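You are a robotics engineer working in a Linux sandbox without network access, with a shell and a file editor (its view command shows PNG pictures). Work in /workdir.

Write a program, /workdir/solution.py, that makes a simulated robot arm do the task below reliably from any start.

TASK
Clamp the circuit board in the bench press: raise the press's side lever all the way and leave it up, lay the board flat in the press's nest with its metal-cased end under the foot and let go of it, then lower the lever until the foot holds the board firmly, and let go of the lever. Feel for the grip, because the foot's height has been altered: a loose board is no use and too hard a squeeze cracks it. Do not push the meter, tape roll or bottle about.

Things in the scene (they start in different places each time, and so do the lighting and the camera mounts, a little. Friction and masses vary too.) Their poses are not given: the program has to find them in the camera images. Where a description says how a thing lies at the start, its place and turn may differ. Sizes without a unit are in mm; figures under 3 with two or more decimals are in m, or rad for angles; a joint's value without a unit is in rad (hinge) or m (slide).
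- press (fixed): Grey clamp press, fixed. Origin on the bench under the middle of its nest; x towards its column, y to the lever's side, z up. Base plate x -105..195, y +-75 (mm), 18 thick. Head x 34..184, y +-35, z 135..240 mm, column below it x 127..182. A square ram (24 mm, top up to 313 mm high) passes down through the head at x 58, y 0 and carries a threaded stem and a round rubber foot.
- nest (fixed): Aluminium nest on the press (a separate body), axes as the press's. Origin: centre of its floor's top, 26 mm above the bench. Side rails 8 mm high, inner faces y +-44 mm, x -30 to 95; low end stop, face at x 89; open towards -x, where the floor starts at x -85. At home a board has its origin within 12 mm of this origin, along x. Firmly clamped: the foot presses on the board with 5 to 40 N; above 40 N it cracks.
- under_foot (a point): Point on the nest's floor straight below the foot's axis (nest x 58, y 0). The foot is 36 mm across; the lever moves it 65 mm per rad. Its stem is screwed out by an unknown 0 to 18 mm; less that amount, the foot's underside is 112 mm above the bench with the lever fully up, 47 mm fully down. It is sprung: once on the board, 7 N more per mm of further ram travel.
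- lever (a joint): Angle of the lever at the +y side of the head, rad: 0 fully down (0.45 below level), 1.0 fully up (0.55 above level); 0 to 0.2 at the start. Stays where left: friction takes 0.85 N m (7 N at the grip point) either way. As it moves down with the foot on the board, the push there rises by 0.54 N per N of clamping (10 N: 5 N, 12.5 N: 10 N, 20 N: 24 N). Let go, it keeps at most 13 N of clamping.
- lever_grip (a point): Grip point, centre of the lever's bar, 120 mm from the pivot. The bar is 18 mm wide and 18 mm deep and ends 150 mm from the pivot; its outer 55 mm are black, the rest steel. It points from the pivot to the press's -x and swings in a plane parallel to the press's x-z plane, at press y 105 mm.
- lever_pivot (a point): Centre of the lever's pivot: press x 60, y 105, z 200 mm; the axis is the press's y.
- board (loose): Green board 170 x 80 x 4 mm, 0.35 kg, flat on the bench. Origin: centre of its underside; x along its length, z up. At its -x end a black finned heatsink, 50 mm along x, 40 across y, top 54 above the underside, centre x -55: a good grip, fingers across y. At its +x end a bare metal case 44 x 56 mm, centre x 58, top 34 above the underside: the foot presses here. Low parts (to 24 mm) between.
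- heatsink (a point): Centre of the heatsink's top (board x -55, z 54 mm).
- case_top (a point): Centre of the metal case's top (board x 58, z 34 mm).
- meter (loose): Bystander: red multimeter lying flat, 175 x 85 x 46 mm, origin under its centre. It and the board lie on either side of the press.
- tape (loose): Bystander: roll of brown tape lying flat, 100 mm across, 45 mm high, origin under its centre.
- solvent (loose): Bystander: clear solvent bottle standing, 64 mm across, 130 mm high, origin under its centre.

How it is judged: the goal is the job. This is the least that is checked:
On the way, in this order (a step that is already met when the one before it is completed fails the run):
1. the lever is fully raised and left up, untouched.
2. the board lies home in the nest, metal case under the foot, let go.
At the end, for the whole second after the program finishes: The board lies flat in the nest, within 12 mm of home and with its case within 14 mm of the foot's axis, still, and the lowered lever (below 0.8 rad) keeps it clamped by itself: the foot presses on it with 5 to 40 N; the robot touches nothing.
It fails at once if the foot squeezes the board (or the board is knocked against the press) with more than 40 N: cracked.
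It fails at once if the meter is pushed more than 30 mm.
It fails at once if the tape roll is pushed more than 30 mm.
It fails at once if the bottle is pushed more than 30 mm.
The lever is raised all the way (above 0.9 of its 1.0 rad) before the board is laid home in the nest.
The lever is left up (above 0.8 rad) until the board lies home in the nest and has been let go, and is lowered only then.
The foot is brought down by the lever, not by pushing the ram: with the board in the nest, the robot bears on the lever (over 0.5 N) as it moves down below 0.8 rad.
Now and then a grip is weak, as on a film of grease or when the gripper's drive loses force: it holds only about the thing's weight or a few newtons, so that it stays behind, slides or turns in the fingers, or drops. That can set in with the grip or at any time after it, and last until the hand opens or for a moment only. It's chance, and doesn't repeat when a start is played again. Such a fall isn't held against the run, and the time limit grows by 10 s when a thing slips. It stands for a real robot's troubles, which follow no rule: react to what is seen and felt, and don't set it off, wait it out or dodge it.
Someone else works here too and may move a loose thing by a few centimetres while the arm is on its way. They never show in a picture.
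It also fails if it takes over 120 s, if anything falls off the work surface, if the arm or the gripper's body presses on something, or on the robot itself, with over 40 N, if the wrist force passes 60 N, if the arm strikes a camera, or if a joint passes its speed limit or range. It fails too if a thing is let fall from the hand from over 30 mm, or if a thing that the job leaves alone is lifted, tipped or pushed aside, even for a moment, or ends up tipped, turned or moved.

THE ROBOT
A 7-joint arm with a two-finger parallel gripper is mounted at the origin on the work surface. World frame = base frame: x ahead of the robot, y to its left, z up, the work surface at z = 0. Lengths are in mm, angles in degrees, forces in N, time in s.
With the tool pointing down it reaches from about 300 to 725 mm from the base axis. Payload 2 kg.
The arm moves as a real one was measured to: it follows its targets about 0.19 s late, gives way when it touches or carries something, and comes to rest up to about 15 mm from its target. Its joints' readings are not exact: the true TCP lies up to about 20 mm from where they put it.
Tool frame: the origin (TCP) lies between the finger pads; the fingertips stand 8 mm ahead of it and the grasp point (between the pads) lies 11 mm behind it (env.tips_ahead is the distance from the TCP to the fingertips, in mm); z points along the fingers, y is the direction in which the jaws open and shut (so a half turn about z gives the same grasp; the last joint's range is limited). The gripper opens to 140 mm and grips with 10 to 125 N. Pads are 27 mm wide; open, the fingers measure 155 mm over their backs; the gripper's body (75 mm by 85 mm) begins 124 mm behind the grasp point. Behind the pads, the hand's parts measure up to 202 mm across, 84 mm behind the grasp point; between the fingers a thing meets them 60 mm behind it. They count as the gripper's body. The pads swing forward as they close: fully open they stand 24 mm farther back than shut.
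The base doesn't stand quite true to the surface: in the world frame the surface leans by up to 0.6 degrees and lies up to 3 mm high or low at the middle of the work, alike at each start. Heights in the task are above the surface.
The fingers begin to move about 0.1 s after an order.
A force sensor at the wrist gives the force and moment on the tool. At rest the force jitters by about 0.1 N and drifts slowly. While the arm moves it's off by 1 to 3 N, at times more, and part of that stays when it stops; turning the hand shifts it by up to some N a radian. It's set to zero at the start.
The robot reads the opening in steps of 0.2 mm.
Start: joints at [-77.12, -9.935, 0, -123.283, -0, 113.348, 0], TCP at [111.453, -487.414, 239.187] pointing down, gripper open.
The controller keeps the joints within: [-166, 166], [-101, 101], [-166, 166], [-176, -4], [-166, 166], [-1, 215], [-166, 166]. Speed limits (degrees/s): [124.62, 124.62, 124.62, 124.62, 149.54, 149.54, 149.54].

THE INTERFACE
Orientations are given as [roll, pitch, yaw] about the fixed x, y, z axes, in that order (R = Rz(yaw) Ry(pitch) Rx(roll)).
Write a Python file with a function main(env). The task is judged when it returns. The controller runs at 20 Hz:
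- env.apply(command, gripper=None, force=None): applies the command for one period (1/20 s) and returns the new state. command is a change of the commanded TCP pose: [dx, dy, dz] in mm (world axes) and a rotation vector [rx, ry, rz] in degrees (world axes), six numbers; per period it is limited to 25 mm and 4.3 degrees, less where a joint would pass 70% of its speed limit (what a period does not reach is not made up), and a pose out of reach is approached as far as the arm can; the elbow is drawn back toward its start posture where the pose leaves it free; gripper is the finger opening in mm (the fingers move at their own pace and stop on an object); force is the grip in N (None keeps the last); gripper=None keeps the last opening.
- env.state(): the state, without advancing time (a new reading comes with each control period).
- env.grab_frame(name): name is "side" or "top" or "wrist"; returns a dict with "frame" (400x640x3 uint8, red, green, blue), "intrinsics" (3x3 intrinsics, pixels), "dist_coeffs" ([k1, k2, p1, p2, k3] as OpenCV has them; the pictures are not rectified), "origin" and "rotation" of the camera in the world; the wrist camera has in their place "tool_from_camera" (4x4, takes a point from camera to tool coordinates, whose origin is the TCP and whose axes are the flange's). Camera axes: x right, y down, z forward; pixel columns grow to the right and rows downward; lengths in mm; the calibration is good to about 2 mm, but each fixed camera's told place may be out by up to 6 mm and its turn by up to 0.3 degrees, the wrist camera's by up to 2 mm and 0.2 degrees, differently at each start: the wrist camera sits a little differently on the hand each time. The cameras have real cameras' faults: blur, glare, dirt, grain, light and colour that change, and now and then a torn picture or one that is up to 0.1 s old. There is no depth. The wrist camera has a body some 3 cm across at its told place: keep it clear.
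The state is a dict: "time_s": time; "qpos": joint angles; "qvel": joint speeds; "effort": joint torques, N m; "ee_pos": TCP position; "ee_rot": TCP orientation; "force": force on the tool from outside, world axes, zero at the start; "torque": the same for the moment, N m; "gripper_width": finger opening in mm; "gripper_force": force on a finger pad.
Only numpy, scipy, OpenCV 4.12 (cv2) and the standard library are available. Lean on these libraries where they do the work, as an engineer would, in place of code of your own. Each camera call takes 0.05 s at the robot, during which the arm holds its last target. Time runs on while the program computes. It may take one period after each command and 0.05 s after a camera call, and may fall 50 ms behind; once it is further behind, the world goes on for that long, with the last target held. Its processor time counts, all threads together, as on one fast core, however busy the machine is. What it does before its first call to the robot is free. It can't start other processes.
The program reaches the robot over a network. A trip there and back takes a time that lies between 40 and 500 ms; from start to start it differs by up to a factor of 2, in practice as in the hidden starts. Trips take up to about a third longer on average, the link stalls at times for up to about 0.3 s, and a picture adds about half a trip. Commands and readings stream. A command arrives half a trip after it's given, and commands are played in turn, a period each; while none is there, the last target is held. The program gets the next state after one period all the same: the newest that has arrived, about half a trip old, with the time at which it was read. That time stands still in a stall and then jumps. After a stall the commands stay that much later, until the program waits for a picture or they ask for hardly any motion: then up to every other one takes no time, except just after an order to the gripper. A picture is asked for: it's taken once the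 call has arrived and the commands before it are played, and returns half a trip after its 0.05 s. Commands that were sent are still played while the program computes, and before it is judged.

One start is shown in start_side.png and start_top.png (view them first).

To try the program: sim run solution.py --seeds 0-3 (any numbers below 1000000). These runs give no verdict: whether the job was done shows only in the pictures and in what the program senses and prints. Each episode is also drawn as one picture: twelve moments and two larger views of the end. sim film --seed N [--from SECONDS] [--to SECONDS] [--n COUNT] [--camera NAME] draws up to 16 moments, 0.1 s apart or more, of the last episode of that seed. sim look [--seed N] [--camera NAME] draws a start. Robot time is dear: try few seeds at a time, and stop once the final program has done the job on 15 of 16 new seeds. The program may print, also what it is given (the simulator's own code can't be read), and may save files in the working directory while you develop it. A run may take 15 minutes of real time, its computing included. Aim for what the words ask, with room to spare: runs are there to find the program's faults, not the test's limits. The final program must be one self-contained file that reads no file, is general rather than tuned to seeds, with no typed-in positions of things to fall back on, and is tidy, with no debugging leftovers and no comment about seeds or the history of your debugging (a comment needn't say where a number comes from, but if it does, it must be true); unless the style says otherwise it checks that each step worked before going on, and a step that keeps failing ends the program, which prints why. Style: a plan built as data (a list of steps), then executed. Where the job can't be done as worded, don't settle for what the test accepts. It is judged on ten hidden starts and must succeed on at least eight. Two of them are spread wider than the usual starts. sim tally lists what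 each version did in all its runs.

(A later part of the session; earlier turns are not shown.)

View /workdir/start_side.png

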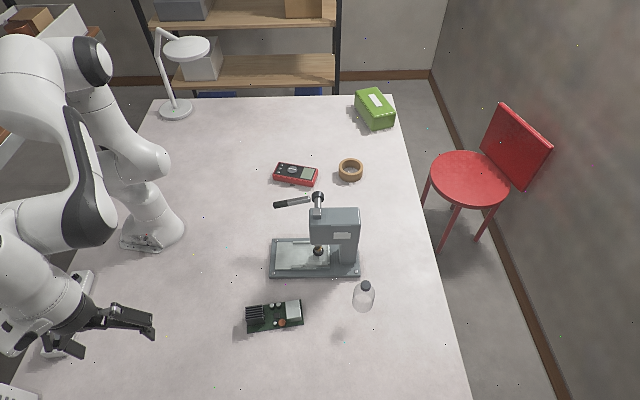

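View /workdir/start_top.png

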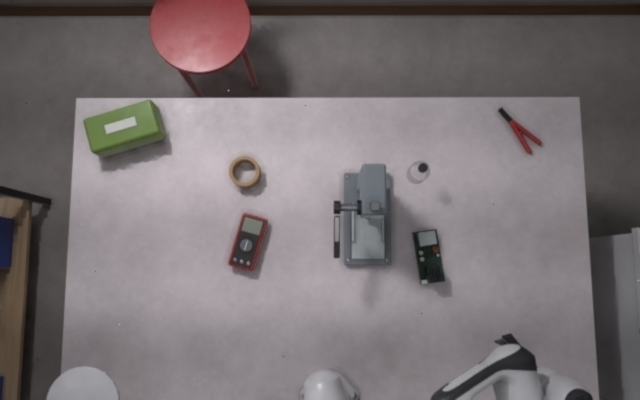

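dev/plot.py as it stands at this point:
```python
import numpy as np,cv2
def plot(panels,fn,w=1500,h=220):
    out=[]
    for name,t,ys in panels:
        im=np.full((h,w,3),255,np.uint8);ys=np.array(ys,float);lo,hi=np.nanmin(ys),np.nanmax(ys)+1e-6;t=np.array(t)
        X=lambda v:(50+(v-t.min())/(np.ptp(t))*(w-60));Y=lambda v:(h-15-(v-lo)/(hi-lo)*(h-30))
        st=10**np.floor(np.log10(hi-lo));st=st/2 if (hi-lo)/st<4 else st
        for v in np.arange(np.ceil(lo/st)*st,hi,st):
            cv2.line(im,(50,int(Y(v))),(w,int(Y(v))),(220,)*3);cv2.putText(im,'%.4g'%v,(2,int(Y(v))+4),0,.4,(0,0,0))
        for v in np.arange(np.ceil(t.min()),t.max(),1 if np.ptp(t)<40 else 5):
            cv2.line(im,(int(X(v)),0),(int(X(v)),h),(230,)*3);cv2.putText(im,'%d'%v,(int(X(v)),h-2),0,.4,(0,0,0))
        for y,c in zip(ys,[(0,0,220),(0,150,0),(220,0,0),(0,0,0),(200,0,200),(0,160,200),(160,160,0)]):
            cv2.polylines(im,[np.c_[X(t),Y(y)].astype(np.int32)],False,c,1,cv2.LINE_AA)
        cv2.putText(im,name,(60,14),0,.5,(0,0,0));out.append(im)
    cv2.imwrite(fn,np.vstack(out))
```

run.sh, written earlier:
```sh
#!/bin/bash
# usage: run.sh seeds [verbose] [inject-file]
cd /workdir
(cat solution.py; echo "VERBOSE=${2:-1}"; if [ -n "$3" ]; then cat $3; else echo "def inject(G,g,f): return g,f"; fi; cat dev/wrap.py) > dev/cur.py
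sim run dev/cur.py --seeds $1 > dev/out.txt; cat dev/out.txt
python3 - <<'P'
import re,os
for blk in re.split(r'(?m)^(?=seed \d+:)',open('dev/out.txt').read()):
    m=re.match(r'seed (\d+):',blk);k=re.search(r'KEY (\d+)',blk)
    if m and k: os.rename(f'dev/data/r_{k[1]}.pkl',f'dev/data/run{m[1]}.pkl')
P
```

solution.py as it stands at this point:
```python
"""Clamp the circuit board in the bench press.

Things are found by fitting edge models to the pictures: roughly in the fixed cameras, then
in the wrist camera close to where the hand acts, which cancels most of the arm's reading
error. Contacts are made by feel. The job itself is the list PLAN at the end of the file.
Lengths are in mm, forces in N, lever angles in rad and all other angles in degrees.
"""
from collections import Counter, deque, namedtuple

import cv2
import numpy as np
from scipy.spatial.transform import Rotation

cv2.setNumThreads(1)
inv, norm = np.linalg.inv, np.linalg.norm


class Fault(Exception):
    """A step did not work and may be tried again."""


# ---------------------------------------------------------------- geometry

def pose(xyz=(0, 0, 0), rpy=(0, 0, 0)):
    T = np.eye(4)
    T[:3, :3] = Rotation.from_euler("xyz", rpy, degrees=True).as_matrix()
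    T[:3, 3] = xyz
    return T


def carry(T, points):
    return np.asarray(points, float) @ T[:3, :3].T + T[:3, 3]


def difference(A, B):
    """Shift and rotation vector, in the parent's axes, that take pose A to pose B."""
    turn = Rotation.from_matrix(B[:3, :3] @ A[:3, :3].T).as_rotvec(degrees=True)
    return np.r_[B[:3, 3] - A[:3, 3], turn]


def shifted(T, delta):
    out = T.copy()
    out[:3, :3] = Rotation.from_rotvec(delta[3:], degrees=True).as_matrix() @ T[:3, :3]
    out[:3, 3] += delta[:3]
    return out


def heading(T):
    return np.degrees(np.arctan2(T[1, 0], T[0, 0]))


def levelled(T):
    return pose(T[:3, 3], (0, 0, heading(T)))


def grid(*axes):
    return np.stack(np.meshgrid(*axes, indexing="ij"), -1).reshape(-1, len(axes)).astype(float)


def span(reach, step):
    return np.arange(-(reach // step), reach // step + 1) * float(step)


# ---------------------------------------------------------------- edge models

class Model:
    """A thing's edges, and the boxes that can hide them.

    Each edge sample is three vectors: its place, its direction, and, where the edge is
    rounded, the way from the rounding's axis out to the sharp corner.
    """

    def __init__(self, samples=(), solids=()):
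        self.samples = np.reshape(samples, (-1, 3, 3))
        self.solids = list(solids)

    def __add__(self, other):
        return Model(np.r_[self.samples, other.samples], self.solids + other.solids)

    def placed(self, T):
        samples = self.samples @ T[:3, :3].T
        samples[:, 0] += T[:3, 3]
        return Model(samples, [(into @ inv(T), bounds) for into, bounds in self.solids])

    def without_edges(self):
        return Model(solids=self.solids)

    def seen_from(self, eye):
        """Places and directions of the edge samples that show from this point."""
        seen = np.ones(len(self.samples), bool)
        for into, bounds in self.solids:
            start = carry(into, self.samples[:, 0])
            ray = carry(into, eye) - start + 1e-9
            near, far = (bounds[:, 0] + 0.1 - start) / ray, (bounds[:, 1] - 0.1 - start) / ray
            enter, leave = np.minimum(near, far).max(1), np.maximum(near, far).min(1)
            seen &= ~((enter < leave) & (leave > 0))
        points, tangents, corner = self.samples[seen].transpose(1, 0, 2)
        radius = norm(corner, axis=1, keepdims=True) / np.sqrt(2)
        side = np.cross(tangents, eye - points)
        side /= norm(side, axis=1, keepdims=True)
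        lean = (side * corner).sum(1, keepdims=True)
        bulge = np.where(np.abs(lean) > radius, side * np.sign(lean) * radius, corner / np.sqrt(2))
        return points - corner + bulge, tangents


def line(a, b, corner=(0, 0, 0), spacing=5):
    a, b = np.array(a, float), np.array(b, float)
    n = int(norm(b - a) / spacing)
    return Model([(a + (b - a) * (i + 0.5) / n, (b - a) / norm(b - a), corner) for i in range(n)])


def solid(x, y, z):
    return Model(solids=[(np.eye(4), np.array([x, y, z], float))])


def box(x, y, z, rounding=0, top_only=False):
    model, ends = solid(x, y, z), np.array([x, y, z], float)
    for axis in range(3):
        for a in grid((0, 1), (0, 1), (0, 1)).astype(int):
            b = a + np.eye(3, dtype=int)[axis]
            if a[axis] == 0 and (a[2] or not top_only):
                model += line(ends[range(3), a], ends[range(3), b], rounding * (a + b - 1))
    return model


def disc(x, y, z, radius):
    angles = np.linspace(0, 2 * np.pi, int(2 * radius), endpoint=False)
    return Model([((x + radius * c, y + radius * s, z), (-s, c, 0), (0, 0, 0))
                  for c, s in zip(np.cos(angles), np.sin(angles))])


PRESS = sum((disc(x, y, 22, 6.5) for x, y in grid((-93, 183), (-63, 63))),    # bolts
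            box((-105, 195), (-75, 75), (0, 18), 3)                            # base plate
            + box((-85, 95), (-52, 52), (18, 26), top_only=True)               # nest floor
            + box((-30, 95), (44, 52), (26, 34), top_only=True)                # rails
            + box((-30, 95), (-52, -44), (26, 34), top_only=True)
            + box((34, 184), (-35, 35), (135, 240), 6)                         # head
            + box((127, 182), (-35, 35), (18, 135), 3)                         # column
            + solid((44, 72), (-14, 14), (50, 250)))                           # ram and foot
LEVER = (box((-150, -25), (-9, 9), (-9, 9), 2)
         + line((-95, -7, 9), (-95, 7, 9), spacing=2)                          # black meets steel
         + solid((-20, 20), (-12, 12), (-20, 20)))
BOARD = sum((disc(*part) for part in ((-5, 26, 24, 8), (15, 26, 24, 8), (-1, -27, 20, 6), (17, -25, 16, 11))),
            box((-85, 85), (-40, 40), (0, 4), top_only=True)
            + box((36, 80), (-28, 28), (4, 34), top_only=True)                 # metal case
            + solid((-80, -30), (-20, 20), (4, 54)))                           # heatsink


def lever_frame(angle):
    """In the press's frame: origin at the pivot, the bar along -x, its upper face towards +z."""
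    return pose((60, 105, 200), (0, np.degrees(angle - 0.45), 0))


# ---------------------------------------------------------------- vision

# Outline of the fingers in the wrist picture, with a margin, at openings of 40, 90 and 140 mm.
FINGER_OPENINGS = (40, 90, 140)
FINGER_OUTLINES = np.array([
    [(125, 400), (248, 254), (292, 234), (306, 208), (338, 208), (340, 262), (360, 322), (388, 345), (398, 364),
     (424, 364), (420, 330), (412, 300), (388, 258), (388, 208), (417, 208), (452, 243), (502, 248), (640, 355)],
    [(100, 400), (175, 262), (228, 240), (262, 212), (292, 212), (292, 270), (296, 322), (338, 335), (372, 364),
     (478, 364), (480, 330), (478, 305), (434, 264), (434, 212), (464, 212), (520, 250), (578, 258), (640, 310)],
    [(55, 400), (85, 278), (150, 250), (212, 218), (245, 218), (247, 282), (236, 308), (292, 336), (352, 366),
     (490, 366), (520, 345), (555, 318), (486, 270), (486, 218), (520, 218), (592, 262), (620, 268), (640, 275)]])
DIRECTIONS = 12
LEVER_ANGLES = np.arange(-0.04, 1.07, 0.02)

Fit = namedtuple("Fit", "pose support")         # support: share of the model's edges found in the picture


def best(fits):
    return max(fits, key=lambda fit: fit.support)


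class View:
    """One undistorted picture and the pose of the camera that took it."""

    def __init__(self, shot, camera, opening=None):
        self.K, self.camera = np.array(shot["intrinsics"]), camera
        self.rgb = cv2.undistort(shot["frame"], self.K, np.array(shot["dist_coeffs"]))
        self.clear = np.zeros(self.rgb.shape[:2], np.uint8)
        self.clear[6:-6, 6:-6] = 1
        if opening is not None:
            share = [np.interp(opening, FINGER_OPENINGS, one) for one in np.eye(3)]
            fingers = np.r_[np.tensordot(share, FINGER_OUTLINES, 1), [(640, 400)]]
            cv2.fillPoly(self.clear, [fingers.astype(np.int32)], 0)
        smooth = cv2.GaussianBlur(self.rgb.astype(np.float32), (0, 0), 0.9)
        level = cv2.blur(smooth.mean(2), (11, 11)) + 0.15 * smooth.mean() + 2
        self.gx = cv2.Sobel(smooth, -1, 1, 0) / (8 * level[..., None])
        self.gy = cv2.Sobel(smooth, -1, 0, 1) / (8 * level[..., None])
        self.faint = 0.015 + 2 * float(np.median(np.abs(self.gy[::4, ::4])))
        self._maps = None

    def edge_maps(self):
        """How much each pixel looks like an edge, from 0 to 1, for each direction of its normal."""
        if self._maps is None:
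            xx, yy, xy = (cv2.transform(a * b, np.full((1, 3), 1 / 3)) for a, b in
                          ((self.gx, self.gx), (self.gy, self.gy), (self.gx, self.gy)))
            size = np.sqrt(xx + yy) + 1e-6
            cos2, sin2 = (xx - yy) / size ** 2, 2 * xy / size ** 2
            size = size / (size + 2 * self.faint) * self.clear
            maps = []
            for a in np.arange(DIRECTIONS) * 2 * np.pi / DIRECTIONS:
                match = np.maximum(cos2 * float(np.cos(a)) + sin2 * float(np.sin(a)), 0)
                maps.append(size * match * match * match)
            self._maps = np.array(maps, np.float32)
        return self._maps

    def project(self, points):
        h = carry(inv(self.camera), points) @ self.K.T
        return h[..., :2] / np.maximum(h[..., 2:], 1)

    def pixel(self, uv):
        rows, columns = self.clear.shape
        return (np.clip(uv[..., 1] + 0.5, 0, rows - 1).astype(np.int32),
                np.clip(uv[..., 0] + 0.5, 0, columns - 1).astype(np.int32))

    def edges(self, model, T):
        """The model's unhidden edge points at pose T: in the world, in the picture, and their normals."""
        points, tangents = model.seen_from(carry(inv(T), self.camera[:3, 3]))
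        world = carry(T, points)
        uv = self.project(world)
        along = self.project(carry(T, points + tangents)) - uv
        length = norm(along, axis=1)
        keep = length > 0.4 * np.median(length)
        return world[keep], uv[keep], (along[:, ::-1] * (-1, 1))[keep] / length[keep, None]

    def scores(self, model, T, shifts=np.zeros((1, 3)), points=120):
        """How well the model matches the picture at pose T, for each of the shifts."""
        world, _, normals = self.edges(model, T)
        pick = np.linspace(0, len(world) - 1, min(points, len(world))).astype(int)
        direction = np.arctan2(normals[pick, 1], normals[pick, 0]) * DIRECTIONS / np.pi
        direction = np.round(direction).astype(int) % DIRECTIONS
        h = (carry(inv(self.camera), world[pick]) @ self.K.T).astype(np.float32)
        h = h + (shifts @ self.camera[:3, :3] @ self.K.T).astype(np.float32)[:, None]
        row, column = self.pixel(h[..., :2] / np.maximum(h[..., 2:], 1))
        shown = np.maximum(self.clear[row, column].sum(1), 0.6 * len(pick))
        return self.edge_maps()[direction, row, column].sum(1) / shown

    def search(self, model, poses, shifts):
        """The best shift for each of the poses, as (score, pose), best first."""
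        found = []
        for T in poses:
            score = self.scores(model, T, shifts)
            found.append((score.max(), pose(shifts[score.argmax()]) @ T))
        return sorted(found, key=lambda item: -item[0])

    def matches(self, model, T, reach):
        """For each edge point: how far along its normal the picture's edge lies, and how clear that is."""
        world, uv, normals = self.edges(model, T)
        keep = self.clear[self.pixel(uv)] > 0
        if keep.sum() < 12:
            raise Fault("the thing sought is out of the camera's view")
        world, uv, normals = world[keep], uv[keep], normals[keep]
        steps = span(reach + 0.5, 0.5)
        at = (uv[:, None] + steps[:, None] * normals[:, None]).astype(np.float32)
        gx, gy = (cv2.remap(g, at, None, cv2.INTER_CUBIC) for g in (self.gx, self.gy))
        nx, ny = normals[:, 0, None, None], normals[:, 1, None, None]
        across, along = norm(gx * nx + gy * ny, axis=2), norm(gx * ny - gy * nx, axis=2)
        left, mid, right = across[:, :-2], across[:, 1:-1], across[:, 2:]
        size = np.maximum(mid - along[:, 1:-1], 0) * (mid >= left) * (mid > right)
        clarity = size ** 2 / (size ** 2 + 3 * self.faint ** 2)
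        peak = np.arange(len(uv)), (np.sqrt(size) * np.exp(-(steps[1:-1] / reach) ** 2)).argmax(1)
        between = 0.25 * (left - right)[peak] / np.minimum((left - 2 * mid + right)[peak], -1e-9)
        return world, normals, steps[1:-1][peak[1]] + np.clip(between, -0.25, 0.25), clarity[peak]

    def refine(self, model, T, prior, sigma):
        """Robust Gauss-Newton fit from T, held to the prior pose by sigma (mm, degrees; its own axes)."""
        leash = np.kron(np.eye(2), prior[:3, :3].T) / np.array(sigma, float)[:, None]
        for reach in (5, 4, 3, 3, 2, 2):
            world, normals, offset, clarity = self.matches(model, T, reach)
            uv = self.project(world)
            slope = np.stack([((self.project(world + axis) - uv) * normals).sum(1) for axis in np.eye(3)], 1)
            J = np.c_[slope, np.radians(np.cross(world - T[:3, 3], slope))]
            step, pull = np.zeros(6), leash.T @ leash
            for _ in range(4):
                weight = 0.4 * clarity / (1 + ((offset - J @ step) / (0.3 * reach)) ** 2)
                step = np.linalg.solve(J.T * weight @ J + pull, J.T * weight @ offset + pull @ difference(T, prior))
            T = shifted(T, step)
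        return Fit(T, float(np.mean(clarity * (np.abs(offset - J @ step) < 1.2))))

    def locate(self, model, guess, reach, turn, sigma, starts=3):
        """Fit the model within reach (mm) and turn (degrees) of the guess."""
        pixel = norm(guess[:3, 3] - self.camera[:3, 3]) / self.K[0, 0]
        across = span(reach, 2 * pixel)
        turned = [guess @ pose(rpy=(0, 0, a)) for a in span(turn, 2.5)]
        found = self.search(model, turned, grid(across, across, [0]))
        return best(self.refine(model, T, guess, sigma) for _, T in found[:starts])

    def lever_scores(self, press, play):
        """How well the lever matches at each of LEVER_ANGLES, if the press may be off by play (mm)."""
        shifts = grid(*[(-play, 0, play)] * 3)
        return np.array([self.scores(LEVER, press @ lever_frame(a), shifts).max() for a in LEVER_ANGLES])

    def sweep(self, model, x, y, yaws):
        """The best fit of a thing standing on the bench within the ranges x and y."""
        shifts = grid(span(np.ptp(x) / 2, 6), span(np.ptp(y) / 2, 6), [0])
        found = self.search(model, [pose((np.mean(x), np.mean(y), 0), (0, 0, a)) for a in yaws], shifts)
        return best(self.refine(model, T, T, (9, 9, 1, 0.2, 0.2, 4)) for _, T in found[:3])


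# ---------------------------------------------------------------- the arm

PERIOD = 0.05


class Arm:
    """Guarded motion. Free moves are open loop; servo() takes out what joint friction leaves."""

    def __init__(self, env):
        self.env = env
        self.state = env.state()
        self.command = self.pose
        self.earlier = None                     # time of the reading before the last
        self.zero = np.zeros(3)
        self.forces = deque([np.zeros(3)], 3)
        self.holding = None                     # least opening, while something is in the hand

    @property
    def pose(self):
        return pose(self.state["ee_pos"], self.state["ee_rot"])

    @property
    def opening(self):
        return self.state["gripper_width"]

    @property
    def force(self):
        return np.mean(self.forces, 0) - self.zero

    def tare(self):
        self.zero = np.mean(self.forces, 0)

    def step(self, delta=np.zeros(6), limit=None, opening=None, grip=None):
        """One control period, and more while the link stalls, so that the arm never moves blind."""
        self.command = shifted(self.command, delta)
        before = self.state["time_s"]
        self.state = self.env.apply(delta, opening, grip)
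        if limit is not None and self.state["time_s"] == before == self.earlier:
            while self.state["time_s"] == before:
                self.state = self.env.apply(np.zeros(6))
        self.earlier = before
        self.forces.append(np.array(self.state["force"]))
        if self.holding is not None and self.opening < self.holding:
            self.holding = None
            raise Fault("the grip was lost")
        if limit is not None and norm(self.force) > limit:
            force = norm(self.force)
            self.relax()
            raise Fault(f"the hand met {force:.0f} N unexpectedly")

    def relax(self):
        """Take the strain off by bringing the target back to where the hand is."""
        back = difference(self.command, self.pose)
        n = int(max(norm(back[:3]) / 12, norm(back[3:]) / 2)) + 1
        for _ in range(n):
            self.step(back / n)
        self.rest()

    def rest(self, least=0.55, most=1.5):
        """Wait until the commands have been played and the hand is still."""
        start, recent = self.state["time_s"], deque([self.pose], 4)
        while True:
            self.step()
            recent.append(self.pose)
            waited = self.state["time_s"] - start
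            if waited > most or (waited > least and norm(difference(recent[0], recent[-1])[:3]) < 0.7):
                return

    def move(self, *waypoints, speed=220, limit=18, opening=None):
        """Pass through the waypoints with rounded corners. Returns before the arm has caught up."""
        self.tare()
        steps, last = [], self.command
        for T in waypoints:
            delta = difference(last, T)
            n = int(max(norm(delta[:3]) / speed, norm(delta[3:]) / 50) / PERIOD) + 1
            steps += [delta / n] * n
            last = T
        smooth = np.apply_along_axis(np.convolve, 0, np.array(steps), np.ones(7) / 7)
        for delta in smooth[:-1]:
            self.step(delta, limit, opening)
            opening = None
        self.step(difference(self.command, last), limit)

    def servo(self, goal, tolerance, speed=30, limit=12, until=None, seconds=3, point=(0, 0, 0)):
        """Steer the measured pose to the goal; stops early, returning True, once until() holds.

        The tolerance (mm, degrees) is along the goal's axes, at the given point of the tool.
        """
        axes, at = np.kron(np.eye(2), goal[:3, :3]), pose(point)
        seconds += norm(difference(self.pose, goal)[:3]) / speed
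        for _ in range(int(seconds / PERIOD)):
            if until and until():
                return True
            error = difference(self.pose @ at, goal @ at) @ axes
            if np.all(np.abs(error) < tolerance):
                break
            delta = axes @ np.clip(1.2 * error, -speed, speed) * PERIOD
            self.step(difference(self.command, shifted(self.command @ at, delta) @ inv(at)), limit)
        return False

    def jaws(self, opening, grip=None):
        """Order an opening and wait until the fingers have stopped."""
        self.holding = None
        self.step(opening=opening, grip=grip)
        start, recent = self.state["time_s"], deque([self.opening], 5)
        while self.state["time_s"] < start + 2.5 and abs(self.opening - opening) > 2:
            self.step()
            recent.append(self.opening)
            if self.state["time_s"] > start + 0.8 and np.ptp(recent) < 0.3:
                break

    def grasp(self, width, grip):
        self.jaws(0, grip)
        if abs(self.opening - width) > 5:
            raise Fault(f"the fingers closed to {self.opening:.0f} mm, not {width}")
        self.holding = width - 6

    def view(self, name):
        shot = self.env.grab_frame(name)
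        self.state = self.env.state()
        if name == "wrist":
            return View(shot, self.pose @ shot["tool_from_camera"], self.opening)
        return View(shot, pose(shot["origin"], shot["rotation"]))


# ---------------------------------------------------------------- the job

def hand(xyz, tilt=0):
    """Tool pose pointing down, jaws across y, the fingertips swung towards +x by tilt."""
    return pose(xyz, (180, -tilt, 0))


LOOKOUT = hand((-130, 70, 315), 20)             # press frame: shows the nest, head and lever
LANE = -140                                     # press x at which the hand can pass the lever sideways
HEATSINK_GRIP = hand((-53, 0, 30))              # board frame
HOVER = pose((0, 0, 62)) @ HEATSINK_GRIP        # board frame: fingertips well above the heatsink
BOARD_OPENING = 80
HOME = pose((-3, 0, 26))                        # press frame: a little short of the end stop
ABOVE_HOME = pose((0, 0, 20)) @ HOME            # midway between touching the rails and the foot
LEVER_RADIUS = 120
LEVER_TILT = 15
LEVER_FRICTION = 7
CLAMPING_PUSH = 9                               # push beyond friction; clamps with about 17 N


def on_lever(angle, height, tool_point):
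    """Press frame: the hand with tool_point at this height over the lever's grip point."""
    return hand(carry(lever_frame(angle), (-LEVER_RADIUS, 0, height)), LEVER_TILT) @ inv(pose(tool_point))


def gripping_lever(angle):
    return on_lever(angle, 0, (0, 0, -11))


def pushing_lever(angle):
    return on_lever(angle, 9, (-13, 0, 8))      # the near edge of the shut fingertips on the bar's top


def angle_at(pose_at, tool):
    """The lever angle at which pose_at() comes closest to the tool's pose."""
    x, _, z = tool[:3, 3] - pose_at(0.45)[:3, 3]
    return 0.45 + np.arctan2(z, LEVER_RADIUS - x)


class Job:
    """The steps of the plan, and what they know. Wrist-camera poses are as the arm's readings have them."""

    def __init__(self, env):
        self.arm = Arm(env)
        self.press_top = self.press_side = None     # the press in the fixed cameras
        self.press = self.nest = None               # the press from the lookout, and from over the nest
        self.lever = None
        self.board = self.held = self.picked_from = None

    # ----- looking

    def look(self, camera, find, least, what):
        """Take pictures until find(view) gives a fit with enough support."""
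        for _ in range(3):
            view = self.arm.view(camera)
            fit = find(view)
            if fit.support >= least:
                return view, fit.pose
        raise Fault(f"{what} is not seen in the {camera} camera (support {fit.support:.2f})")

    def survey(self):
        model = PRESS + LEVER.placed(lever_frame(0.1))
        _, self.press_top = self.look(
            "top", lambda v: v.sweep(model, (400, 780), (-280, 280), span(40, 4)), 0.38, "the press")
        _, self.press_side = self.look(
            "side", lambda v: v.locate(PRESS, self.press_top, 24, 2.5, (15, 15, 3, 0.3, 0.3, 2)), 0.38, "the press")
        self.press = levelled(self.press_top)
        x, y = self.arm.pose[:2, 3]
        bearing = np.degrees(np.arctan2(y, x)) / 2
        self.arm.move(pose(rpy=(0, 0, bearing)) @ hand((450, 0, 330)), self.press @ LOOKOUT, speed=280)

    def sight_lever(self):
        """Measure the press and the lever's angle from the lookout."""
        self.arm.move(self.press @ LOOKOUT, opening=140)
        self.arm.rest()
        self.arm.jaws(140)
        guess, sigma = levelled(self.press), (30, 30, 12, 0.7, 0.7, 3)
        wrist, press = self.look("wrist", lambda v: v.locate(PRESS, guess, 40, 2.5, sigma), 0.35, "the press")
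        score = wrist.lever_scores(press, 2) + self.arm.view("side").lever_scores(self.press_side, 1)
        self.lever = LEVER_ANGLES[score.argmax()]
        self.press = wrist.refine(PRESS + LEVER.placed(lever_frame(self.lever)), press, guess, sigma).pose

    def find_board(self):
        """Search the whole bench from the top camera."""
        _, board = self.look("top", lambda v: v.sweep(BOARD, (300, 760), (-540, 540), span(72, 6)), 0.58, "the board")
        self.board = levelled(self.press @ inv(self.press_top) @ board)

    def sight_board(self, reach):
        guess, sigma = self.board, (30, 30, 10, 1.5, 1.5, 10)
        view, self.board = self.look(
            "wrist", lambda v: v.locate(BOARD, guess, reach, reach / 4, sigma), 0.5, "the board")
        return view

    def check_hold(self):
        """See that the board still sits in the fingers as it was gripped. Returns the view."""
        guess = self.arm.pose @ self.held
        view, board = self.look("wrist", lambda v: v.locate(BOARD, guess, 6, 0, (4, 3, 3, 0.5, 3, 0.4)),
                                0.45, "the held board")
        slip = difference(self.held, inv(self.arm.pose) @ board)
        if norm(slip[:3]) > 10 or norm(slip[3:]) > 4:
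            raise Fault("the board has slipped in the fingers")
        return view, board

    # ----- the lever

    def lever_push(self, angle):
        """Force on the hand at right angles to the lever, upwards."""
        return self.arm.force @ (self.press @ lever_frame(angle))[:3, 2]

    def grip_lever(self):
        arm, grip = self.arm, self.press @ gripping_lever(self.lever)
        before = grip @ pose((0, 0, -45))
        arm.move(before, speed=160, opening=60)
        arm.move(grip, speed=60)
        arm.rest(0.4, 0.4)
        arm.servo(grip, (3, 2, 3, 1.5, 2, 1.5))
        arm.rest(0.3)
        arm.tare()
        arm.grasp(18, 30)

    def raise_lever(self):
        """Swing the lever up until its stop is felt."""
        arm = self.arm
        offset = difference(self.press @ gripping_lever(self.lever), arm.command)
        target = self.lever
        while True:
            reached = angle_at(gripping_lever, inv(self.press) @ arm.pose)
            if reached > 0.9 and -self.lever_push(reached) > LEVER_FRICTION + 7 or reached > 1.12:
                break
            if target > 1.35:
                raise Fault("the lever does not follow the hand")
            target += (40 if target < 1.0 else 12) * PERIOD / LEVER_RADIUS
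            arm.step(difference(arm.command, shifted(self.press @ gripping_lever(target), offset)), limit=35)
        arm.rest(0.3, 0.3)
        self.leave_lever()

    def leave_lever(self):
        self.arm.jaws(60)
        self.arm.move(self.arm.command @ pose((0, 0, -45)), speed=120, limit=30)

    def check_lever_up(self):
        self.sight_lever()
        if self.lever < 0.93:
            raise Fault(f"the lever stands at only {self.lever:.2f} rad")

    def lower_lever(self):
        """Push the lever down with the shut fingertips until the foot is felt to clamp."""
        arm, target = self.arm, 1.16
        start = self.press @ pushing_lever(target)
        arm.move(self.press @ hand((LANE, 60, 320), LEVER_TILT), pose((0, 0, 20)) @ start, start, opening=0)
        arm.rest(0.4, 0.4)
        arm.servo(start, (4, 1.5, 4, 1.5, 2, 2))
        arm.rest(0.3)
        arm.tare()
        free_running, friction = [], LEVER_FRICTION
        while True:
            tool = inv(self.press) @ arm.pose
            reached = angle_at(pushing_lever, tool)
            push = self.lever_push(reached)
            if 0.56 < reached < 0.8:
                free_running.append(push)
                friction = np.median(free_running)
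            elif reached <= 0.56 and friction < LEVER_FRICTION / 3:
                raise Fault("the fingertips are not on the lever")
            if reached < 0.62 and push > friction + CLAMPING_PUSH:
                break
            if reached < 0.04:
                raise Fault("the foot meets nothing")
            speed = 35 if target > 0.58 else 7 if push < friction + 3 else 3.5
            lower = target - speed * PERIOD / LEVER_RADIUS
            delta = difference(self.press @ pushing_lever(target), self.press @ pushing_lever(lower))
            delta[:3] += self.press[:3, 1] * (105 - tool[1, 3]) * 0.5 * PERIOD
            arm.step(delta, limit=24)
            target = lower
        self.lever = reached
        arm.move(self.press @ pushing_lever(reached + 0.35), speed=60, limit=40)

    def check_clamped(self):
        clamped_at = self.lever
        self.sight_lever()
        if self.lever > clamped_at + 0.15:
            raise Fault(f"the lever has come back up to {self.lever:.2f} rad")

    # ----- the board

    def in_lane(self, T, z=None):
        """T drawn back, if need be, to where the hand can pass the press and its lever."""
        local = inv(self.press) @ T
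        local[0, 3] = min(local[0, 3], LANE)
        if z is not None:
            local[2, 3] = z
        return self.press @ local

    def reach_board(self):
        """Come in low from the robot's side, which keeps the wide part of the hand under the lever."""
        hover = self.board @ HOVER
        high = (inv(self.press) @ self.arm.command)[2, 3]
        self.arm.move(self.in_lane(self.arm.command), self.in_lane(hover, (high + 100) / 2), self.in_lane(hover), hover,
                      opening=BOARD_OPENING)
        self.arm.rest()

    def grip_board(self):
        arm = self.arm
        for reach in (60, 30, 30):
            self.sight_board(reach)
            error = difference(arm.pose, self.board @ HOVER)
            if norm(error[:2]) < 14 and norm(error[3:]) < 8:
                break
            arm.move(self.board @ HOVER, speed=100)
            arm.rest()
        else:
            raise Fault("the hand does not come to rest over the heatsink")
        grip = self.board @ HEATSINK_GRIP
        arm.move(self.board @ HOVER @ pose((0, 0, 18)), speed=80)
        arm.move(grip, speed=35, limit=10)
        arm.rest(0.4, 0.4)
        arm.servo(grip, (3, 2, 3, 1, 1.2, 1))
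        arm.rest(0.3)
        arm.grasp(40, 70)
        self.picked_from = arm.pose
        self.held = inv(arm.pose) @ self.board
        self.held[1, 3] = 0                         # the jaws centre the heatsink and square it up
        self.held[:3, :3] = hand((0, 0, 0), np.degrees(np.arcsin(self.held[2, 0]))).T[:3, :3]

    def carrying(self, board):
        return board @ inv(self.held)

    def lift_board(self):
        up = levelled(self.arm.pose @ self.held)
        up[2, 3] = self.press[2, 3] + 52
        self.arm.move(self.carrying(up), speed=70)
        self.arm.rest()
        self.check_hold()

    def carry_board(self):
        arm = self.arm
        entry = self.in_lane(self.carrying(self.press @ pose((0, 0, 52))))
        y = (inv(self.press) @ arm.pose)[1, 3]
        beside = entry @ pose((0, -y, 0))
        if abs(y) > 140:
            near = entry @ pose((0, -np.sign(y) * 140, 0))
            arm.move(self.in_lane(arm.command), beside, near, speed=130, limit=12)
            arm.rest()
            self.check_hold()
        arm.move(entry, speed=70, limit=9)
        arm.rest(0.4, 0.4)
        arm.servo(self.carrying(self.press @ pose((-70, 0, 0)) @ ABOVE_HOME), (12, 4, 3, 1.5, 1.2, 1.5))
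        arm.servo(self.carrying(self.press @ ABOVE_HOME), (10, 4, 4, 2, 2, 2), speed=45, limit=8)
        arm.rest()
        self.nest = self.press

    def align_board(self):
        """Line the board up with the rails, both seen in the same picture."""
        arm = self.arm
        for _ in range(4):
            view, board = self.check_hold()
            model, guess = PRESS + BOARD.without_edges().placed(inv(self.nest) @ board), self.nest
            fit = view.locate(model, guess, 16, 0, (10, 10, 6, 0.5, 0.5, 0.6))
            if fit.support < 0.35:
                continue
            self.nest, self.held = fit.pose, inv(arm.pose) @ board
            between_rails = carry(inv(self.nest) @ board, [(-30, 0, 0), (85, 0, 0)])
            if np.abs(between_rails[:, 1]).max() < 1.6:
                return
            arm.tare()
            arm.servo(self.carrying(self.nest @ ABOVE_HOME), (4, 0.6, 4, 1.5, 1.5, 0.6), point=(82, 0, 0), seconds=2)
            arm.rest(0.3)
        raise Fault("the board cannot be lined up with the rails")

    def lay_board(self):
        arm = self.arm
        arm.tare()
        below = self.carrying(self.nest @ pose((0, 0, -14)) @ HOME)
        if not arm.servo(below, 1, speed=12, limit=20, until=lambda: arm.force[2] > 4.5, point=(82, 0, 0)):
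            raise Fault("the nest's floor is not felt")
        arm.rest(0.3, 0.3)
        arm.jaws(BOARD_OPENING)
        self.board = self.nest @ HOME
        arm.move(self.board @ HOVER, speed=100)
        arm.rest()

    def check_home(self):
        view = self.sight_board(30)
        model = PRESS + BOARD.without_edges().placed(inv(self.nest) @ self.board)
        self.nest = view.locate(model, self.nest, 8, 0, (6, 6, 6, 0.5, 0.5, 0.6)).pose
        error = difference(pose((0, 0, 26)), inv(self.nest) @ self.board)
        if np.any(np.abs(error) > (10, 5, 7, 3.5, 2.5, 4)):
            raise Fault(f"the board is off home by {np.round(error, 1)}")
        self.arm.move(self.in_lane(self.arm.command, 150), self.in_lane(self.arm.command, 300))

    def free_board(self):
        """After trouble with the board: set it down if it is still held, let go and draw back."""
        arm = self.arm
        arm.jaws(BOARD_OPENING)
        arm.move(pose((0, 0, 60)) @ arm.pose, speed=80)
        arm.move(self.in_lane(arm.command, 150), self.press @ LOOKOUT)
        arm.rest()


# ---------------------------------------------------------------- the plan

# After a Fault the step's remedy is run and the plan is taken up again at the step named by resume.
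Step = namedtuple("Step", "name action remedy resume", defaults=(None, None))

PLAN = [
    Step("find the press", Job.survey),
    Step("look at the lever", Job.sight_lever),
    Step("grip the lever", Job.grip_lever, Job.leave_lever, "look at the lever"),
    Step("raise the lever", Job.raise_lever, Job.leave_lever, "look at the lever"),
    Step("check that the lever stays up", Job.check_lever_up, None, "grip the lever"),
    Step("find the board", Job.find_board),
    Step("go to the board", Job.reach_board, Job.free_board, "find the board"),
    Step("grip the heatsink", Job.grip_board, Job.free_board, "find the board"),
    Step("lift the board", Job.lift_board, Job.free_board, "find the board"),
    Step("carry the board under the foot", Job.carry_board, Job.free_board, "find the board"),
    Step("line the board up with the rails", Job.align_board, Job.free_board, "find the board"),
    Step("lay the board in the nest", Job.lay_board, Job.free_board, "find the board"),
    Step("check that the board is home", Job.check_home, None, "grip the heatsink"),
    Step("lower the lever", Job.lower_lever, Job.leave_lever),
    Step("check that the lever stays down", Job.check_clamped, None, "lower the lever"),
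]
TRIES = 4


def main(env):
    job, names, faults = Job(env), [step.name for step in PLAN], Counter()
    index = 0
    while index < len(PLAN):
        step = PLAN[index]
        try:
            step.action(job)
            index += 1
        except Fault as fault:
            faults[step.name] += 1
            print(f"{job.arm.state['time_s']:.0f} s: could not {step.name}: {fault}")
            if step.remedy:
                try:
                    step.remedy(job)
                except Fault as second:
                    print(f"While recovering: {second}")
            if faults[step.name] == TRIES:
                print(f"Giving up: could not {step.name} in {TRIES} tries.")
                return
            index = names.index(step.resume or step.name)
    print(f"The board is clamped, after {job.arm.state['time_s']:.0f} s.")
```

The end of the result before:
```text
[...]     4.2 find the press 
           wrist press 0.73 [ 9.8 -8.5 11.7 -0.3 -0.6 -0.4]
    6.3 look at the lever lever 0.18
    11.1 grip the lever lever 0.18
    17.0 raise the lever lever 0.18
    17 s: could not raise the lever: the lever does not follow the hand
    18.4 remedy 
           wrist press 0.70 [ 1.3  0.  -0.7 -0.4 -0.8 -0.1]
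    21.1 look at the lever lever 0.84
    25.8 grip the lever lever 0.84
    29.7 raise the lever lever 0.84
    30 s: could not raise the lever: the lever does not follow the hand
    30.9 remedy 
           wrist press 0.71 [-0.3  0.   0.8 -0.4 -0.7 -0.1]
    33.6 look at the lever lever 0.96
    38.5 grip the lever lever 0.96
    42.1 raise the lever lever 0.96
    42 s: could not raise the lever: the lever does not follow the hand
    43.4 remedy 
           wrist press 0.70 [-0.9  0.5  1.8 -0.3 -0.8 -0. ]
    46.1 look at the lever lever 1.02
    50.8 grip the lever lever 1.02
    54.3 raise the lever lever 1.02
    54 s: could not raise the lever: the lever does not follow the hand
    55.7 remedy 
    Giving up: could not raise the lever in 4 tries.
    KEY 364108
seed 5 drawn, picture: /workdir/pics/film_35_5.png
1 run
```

```bash
cd /workdir; cat > dev/pl.py <<'E'
import sys;sys.path[:0]=['dev','.']
from solution import *;from plot import plot;import pickle
r=pickle.load(open(f'dev/data/run{sys.argv[1]}.pkl','rb'));t0,t1=map(float,sys.argv[2:4])
P=[e[2]['press'] for e in r['ev'] if e[1]<=t1+2 and e[2]['press'] is not None][-1]
L=[l for l in r['log'] if t0<=l[2]['time_s']<=t1];t=np.array([l[2]['time_s'] for l in L])
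C=np.array([inv(P)@l[1] for l in L]);M=np.array([inv(P)@pose(l[2]['ee_pos'],l[2]['ee_rot']) for l in L])
F=np.array([l[2]['force']-l[3] for l in L])@P[:3,:3];Q=np.array([l[2]['torque'] for l in L])@P[:3,:3]
e=lambda X:np.array([difference(hand((0,0,0)),x)[3:] for x in X])
plot([('xyz'[i],t,[C[:,i,3],M[:,i,3]]) for i in range(3)]+[('err',t,(C-M)[:,:3,3].T.clip(-45,45)),('rot',t,e(M).T),('F',t,F.T),('T',t,(Q-Q[0]).T),('w',t,[[l[2]['gripper_width'] for l in L],[l[2]['gripper_force'] for l in L]])],'a.png',h=190)
E
python3 dev/pl.py 5 6 32
```

View /workdir/a.png

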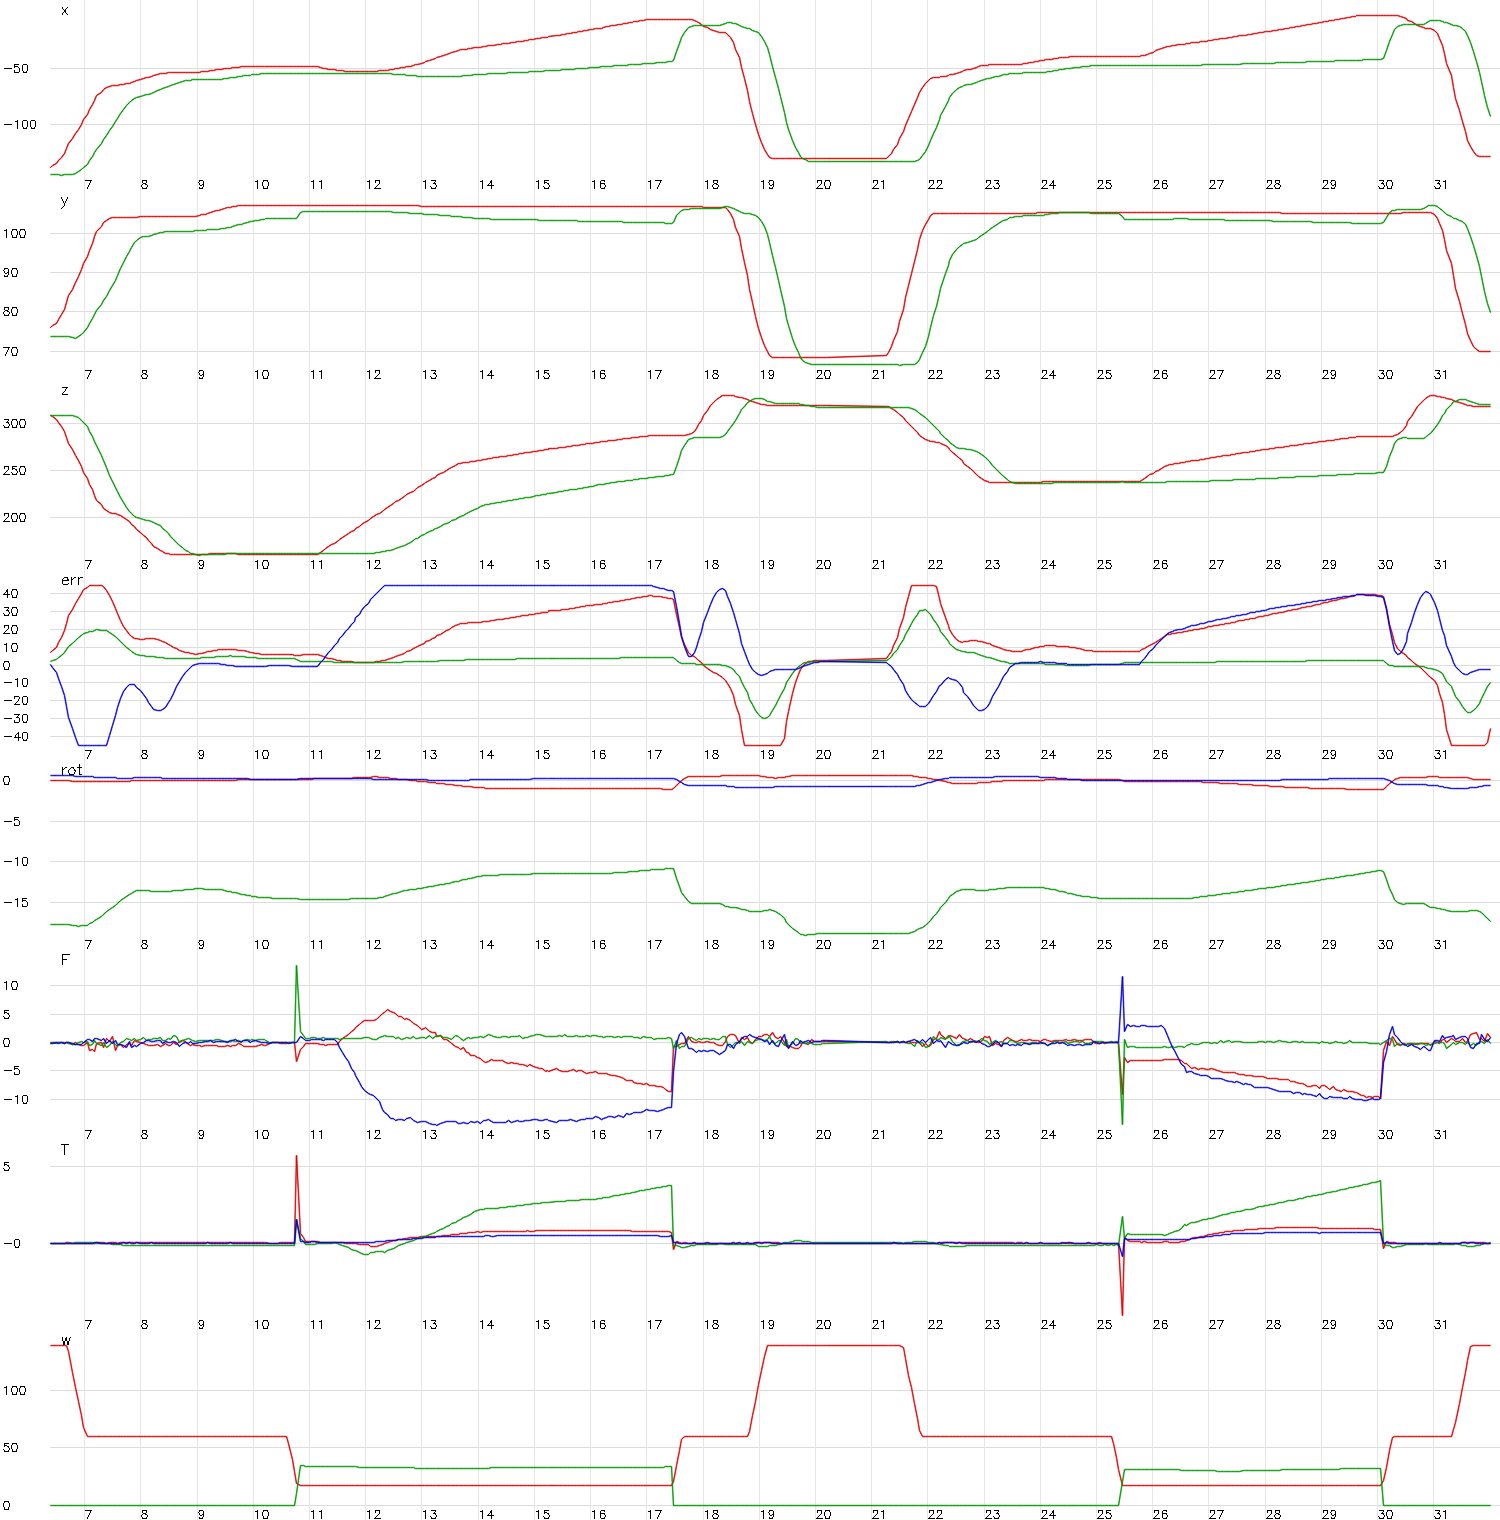

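```bash
cd /workdir; python3 - <<'E'
s=open('solution.py').read()
def rep(a,b):
    global s
    assert s.count(a)==1,(a,s.count(a)); s=s.replace(a,b)
def between(a,b,new):
    global s
    i=s.index(a);j=s.index(b,i); s=s[:i]+new+s[j:]
between('    def lever_push(','    def grip_lever','''    def swing(self, pose_at, direction, speed):
        """Drive the lever up (+1) or down (-1), yielding its angle and the push on it each period.

        The arm is soft, so its target runs ahead of the hand along the tangent to the lever's arc.
        speed() is the pace of that target.
        """
        arm = self.arm
        start = angle_at(pose_at, inv(self.press) @ arm.pose)
        offset, travel = difference(self.press @ pose_at(start), arm.command), 0
        while True:
            angle = angle_at(pose_at, inv(self.press) @ arm.pose)
            tangent = direction * (self.press @ lever_frame(angle))[:3, 2]
            yield angle, -arm.force @ tangent
            travel += speed() * PERIOD
            lead = travel - direction * (angle - start) * LEVER_RADIUS
            if lead > 160:
                raise Fault("the lever does not follow the hand")
            target = pose(lead * tangent) @ shifted(self.press @ pose_at(angle), offset)
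            arm.step(difference(arm.command, target), limit=26 if direction < 0 else 35)

''')
between('    def raise_lever(','    def check_lever_up','''    def raise_lever(self):
        """Swing the lever up until its stop is felt. The bar turns between the pads on the way."""
        running = [2 * LEVER_FRICTION]
        for angle, push in self.swing(gripping_lever, +1, lambda: 45):
            if self.lever + 0.1 < angle < 0.85:
                running.append(push)
            if angle > 1.25 or (angle > 0.9 and push > np.median(running) + 5):
                break
        self.arm.rest(0.2, 0.2)
        self.leave_lever()

    def leave_lever(self):
        self.arm.holding = None
        self.arm.relax()
        self.arm.jaws(60)
        self.arm.move(self.arm.command @ pose((0, 0, -55)), speed=140, limit=30)

''')
between('        arm, target = self.arm, 1.16','    def check_clamped','''        arm, start = self.arm, self.press @ pushing_lever(1.12)
        arm.move(self.press @ hand((LANE, 60, 320), LEVER_TILT), pose((0, 0, 20)) @ start, start, opening=0)
        arm.rest(0.4, 0.4)
        arm.servo(start, (4, 1.5, 5, 1.5, 2, 2))
        arm.rest(0.3)
        arm.tare()
        running, friction = [], LEVER_FRICTION
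        for angle, push in self.swing(pushing_lever, -1, lambda: 35 if angle > 0.75 else 15):
            if 0.56 < angle < 0.8:                  # the foot cannot be on the board yet
                running.append(push)
                friction = np.median(running)
            elif angle <= 0.56 and friction < LEVER_FRICTION / 3:
                raise Fault("the fingertips are not on the lever")
            if angle < 0.62 and push > friction + CLAMPING_PUSH:
                break
            if angle < 0.02:
                raise Fault("the foot meets nothing")
        self.lever = angle
        arm.rest(0.2, 0.2)
        arm.move(self.press @ pushing_lever(angle + 0.35), speed=70, limit=40)

''')
rep('''        for _ in range(n):
            self.step(back / n)
        self.rest()
''','''        for _ in range(n):
            self.step(back / n)
''')
rep("norm(back[:3]) / 12,","norm(back[:3]) / 8,")
rep("return on_lever(angle, 0, (0, 0, -11))","return on_lever(angle, 0, (0, 0, -18))")
rep("grip @ pose((0, 0, -45))","grip @ pose((0, 0, -50))")
rep("arm.grasp(18, 30)","arm.grasp(18, 25)")
rep("        self.arm.move(self.carrying(up), speed=70)","        self.arm.move(SAG @ self.carrying(up), speed=70)")
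rep("arm.move(self.in_lane(arm.command), beside, near,","arm.move(self.in_lane(arm.command), SAG @ beside, SAG @ near,")
rep("arm.move(entry, speed=70","arm.move(SAG @ entry, speed=70")
rep("LEVER_RADIUS = 120\n","SAG = pose((0, 0, 10))                          # the arm gives about this much under the board's weight\nLEVER_RADIUS = 120\n")
open('solution.py','w').write(s)
E
dev/run.sh 5
```

```text
seed 5: ran (70.28 s, 3.26 s of it while the program computed)
  peaks (forces smoothed over 0.04 s; joint_speed as a share of its limit): {'wrist_N': 24.46, 'joint_speed': 0.43}
  printed:
           top press 0.68 [545.7  -8.5   0. ]
           side press 0.69 [ 0.9  1.8  1.9 -0.1  0.   0.3]
    4.3 find the press 
           wrist press 0.73 [10.  -9.  11.8 -0.4 -0.6 -0.4]
    6.3 look at the lever lever 0.18
    11.3 grip the lever lever 0.18
    17.2 raise the lever lever 0.18
           wrist press 0.70 [ 1.2  0.4 -0.7 -0.4 -0.8 -0.1]
    19.9 check that the lever stays up lever 1.02
           top board 0.90 [379.4 320.7   0. ]
    20.4 find the board 
    24.9 go to the board 
           wrist board 0.87 [-2.8  6.3  2.4 -0.4 -0.6 -0.2]
    30.5 grip the heatsink 
           wrist board 0.78 [-2.1  2.   2.   0.1  0.5 -0.2]
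    32.8 lift the board 
           wrist board 0.80 [-1.8  1.8  2.   0.   0.4 -0.2]
    43.8 carry the board under the foot 
           wrist board 0.81 [-2.2  2.2  1.9  0.1  0.6 -0.2]
           wrist press 0.56 [-4.  -2.1 -0.  -0.1 -0.1  0.3]
           wrist board 0.81 [-0.7  0.1  1.3  0.  -0.5 -0.1]
           wrist press 0.50 [ 0.6  0.6 -0.8 -0.   0.1  0.1]
    47.0 line the board up with the rails 
    52.6 lay the board in the nest 
           wrist board 0.80 [ 1.1 -2.6 -0.8  0.4  0.2  0.2]
           wrist press 0.61 [-0.3 -1.5  1.  -0.1  0.  -0.3]
    54.7 check that the board is home 
    66.0 lower the lever lever 0.23
           wrist press 0.67 [ 0.1  1.1 -0.8 -0.4 -1.2 -0.1]
    68.8 check that the lever stays down lever 0.22
    The board is clamped, after 69 s.
    KEY 364108
seed 5 drawn, picture: /workdir/pics/film_36_5.png
1 run
```

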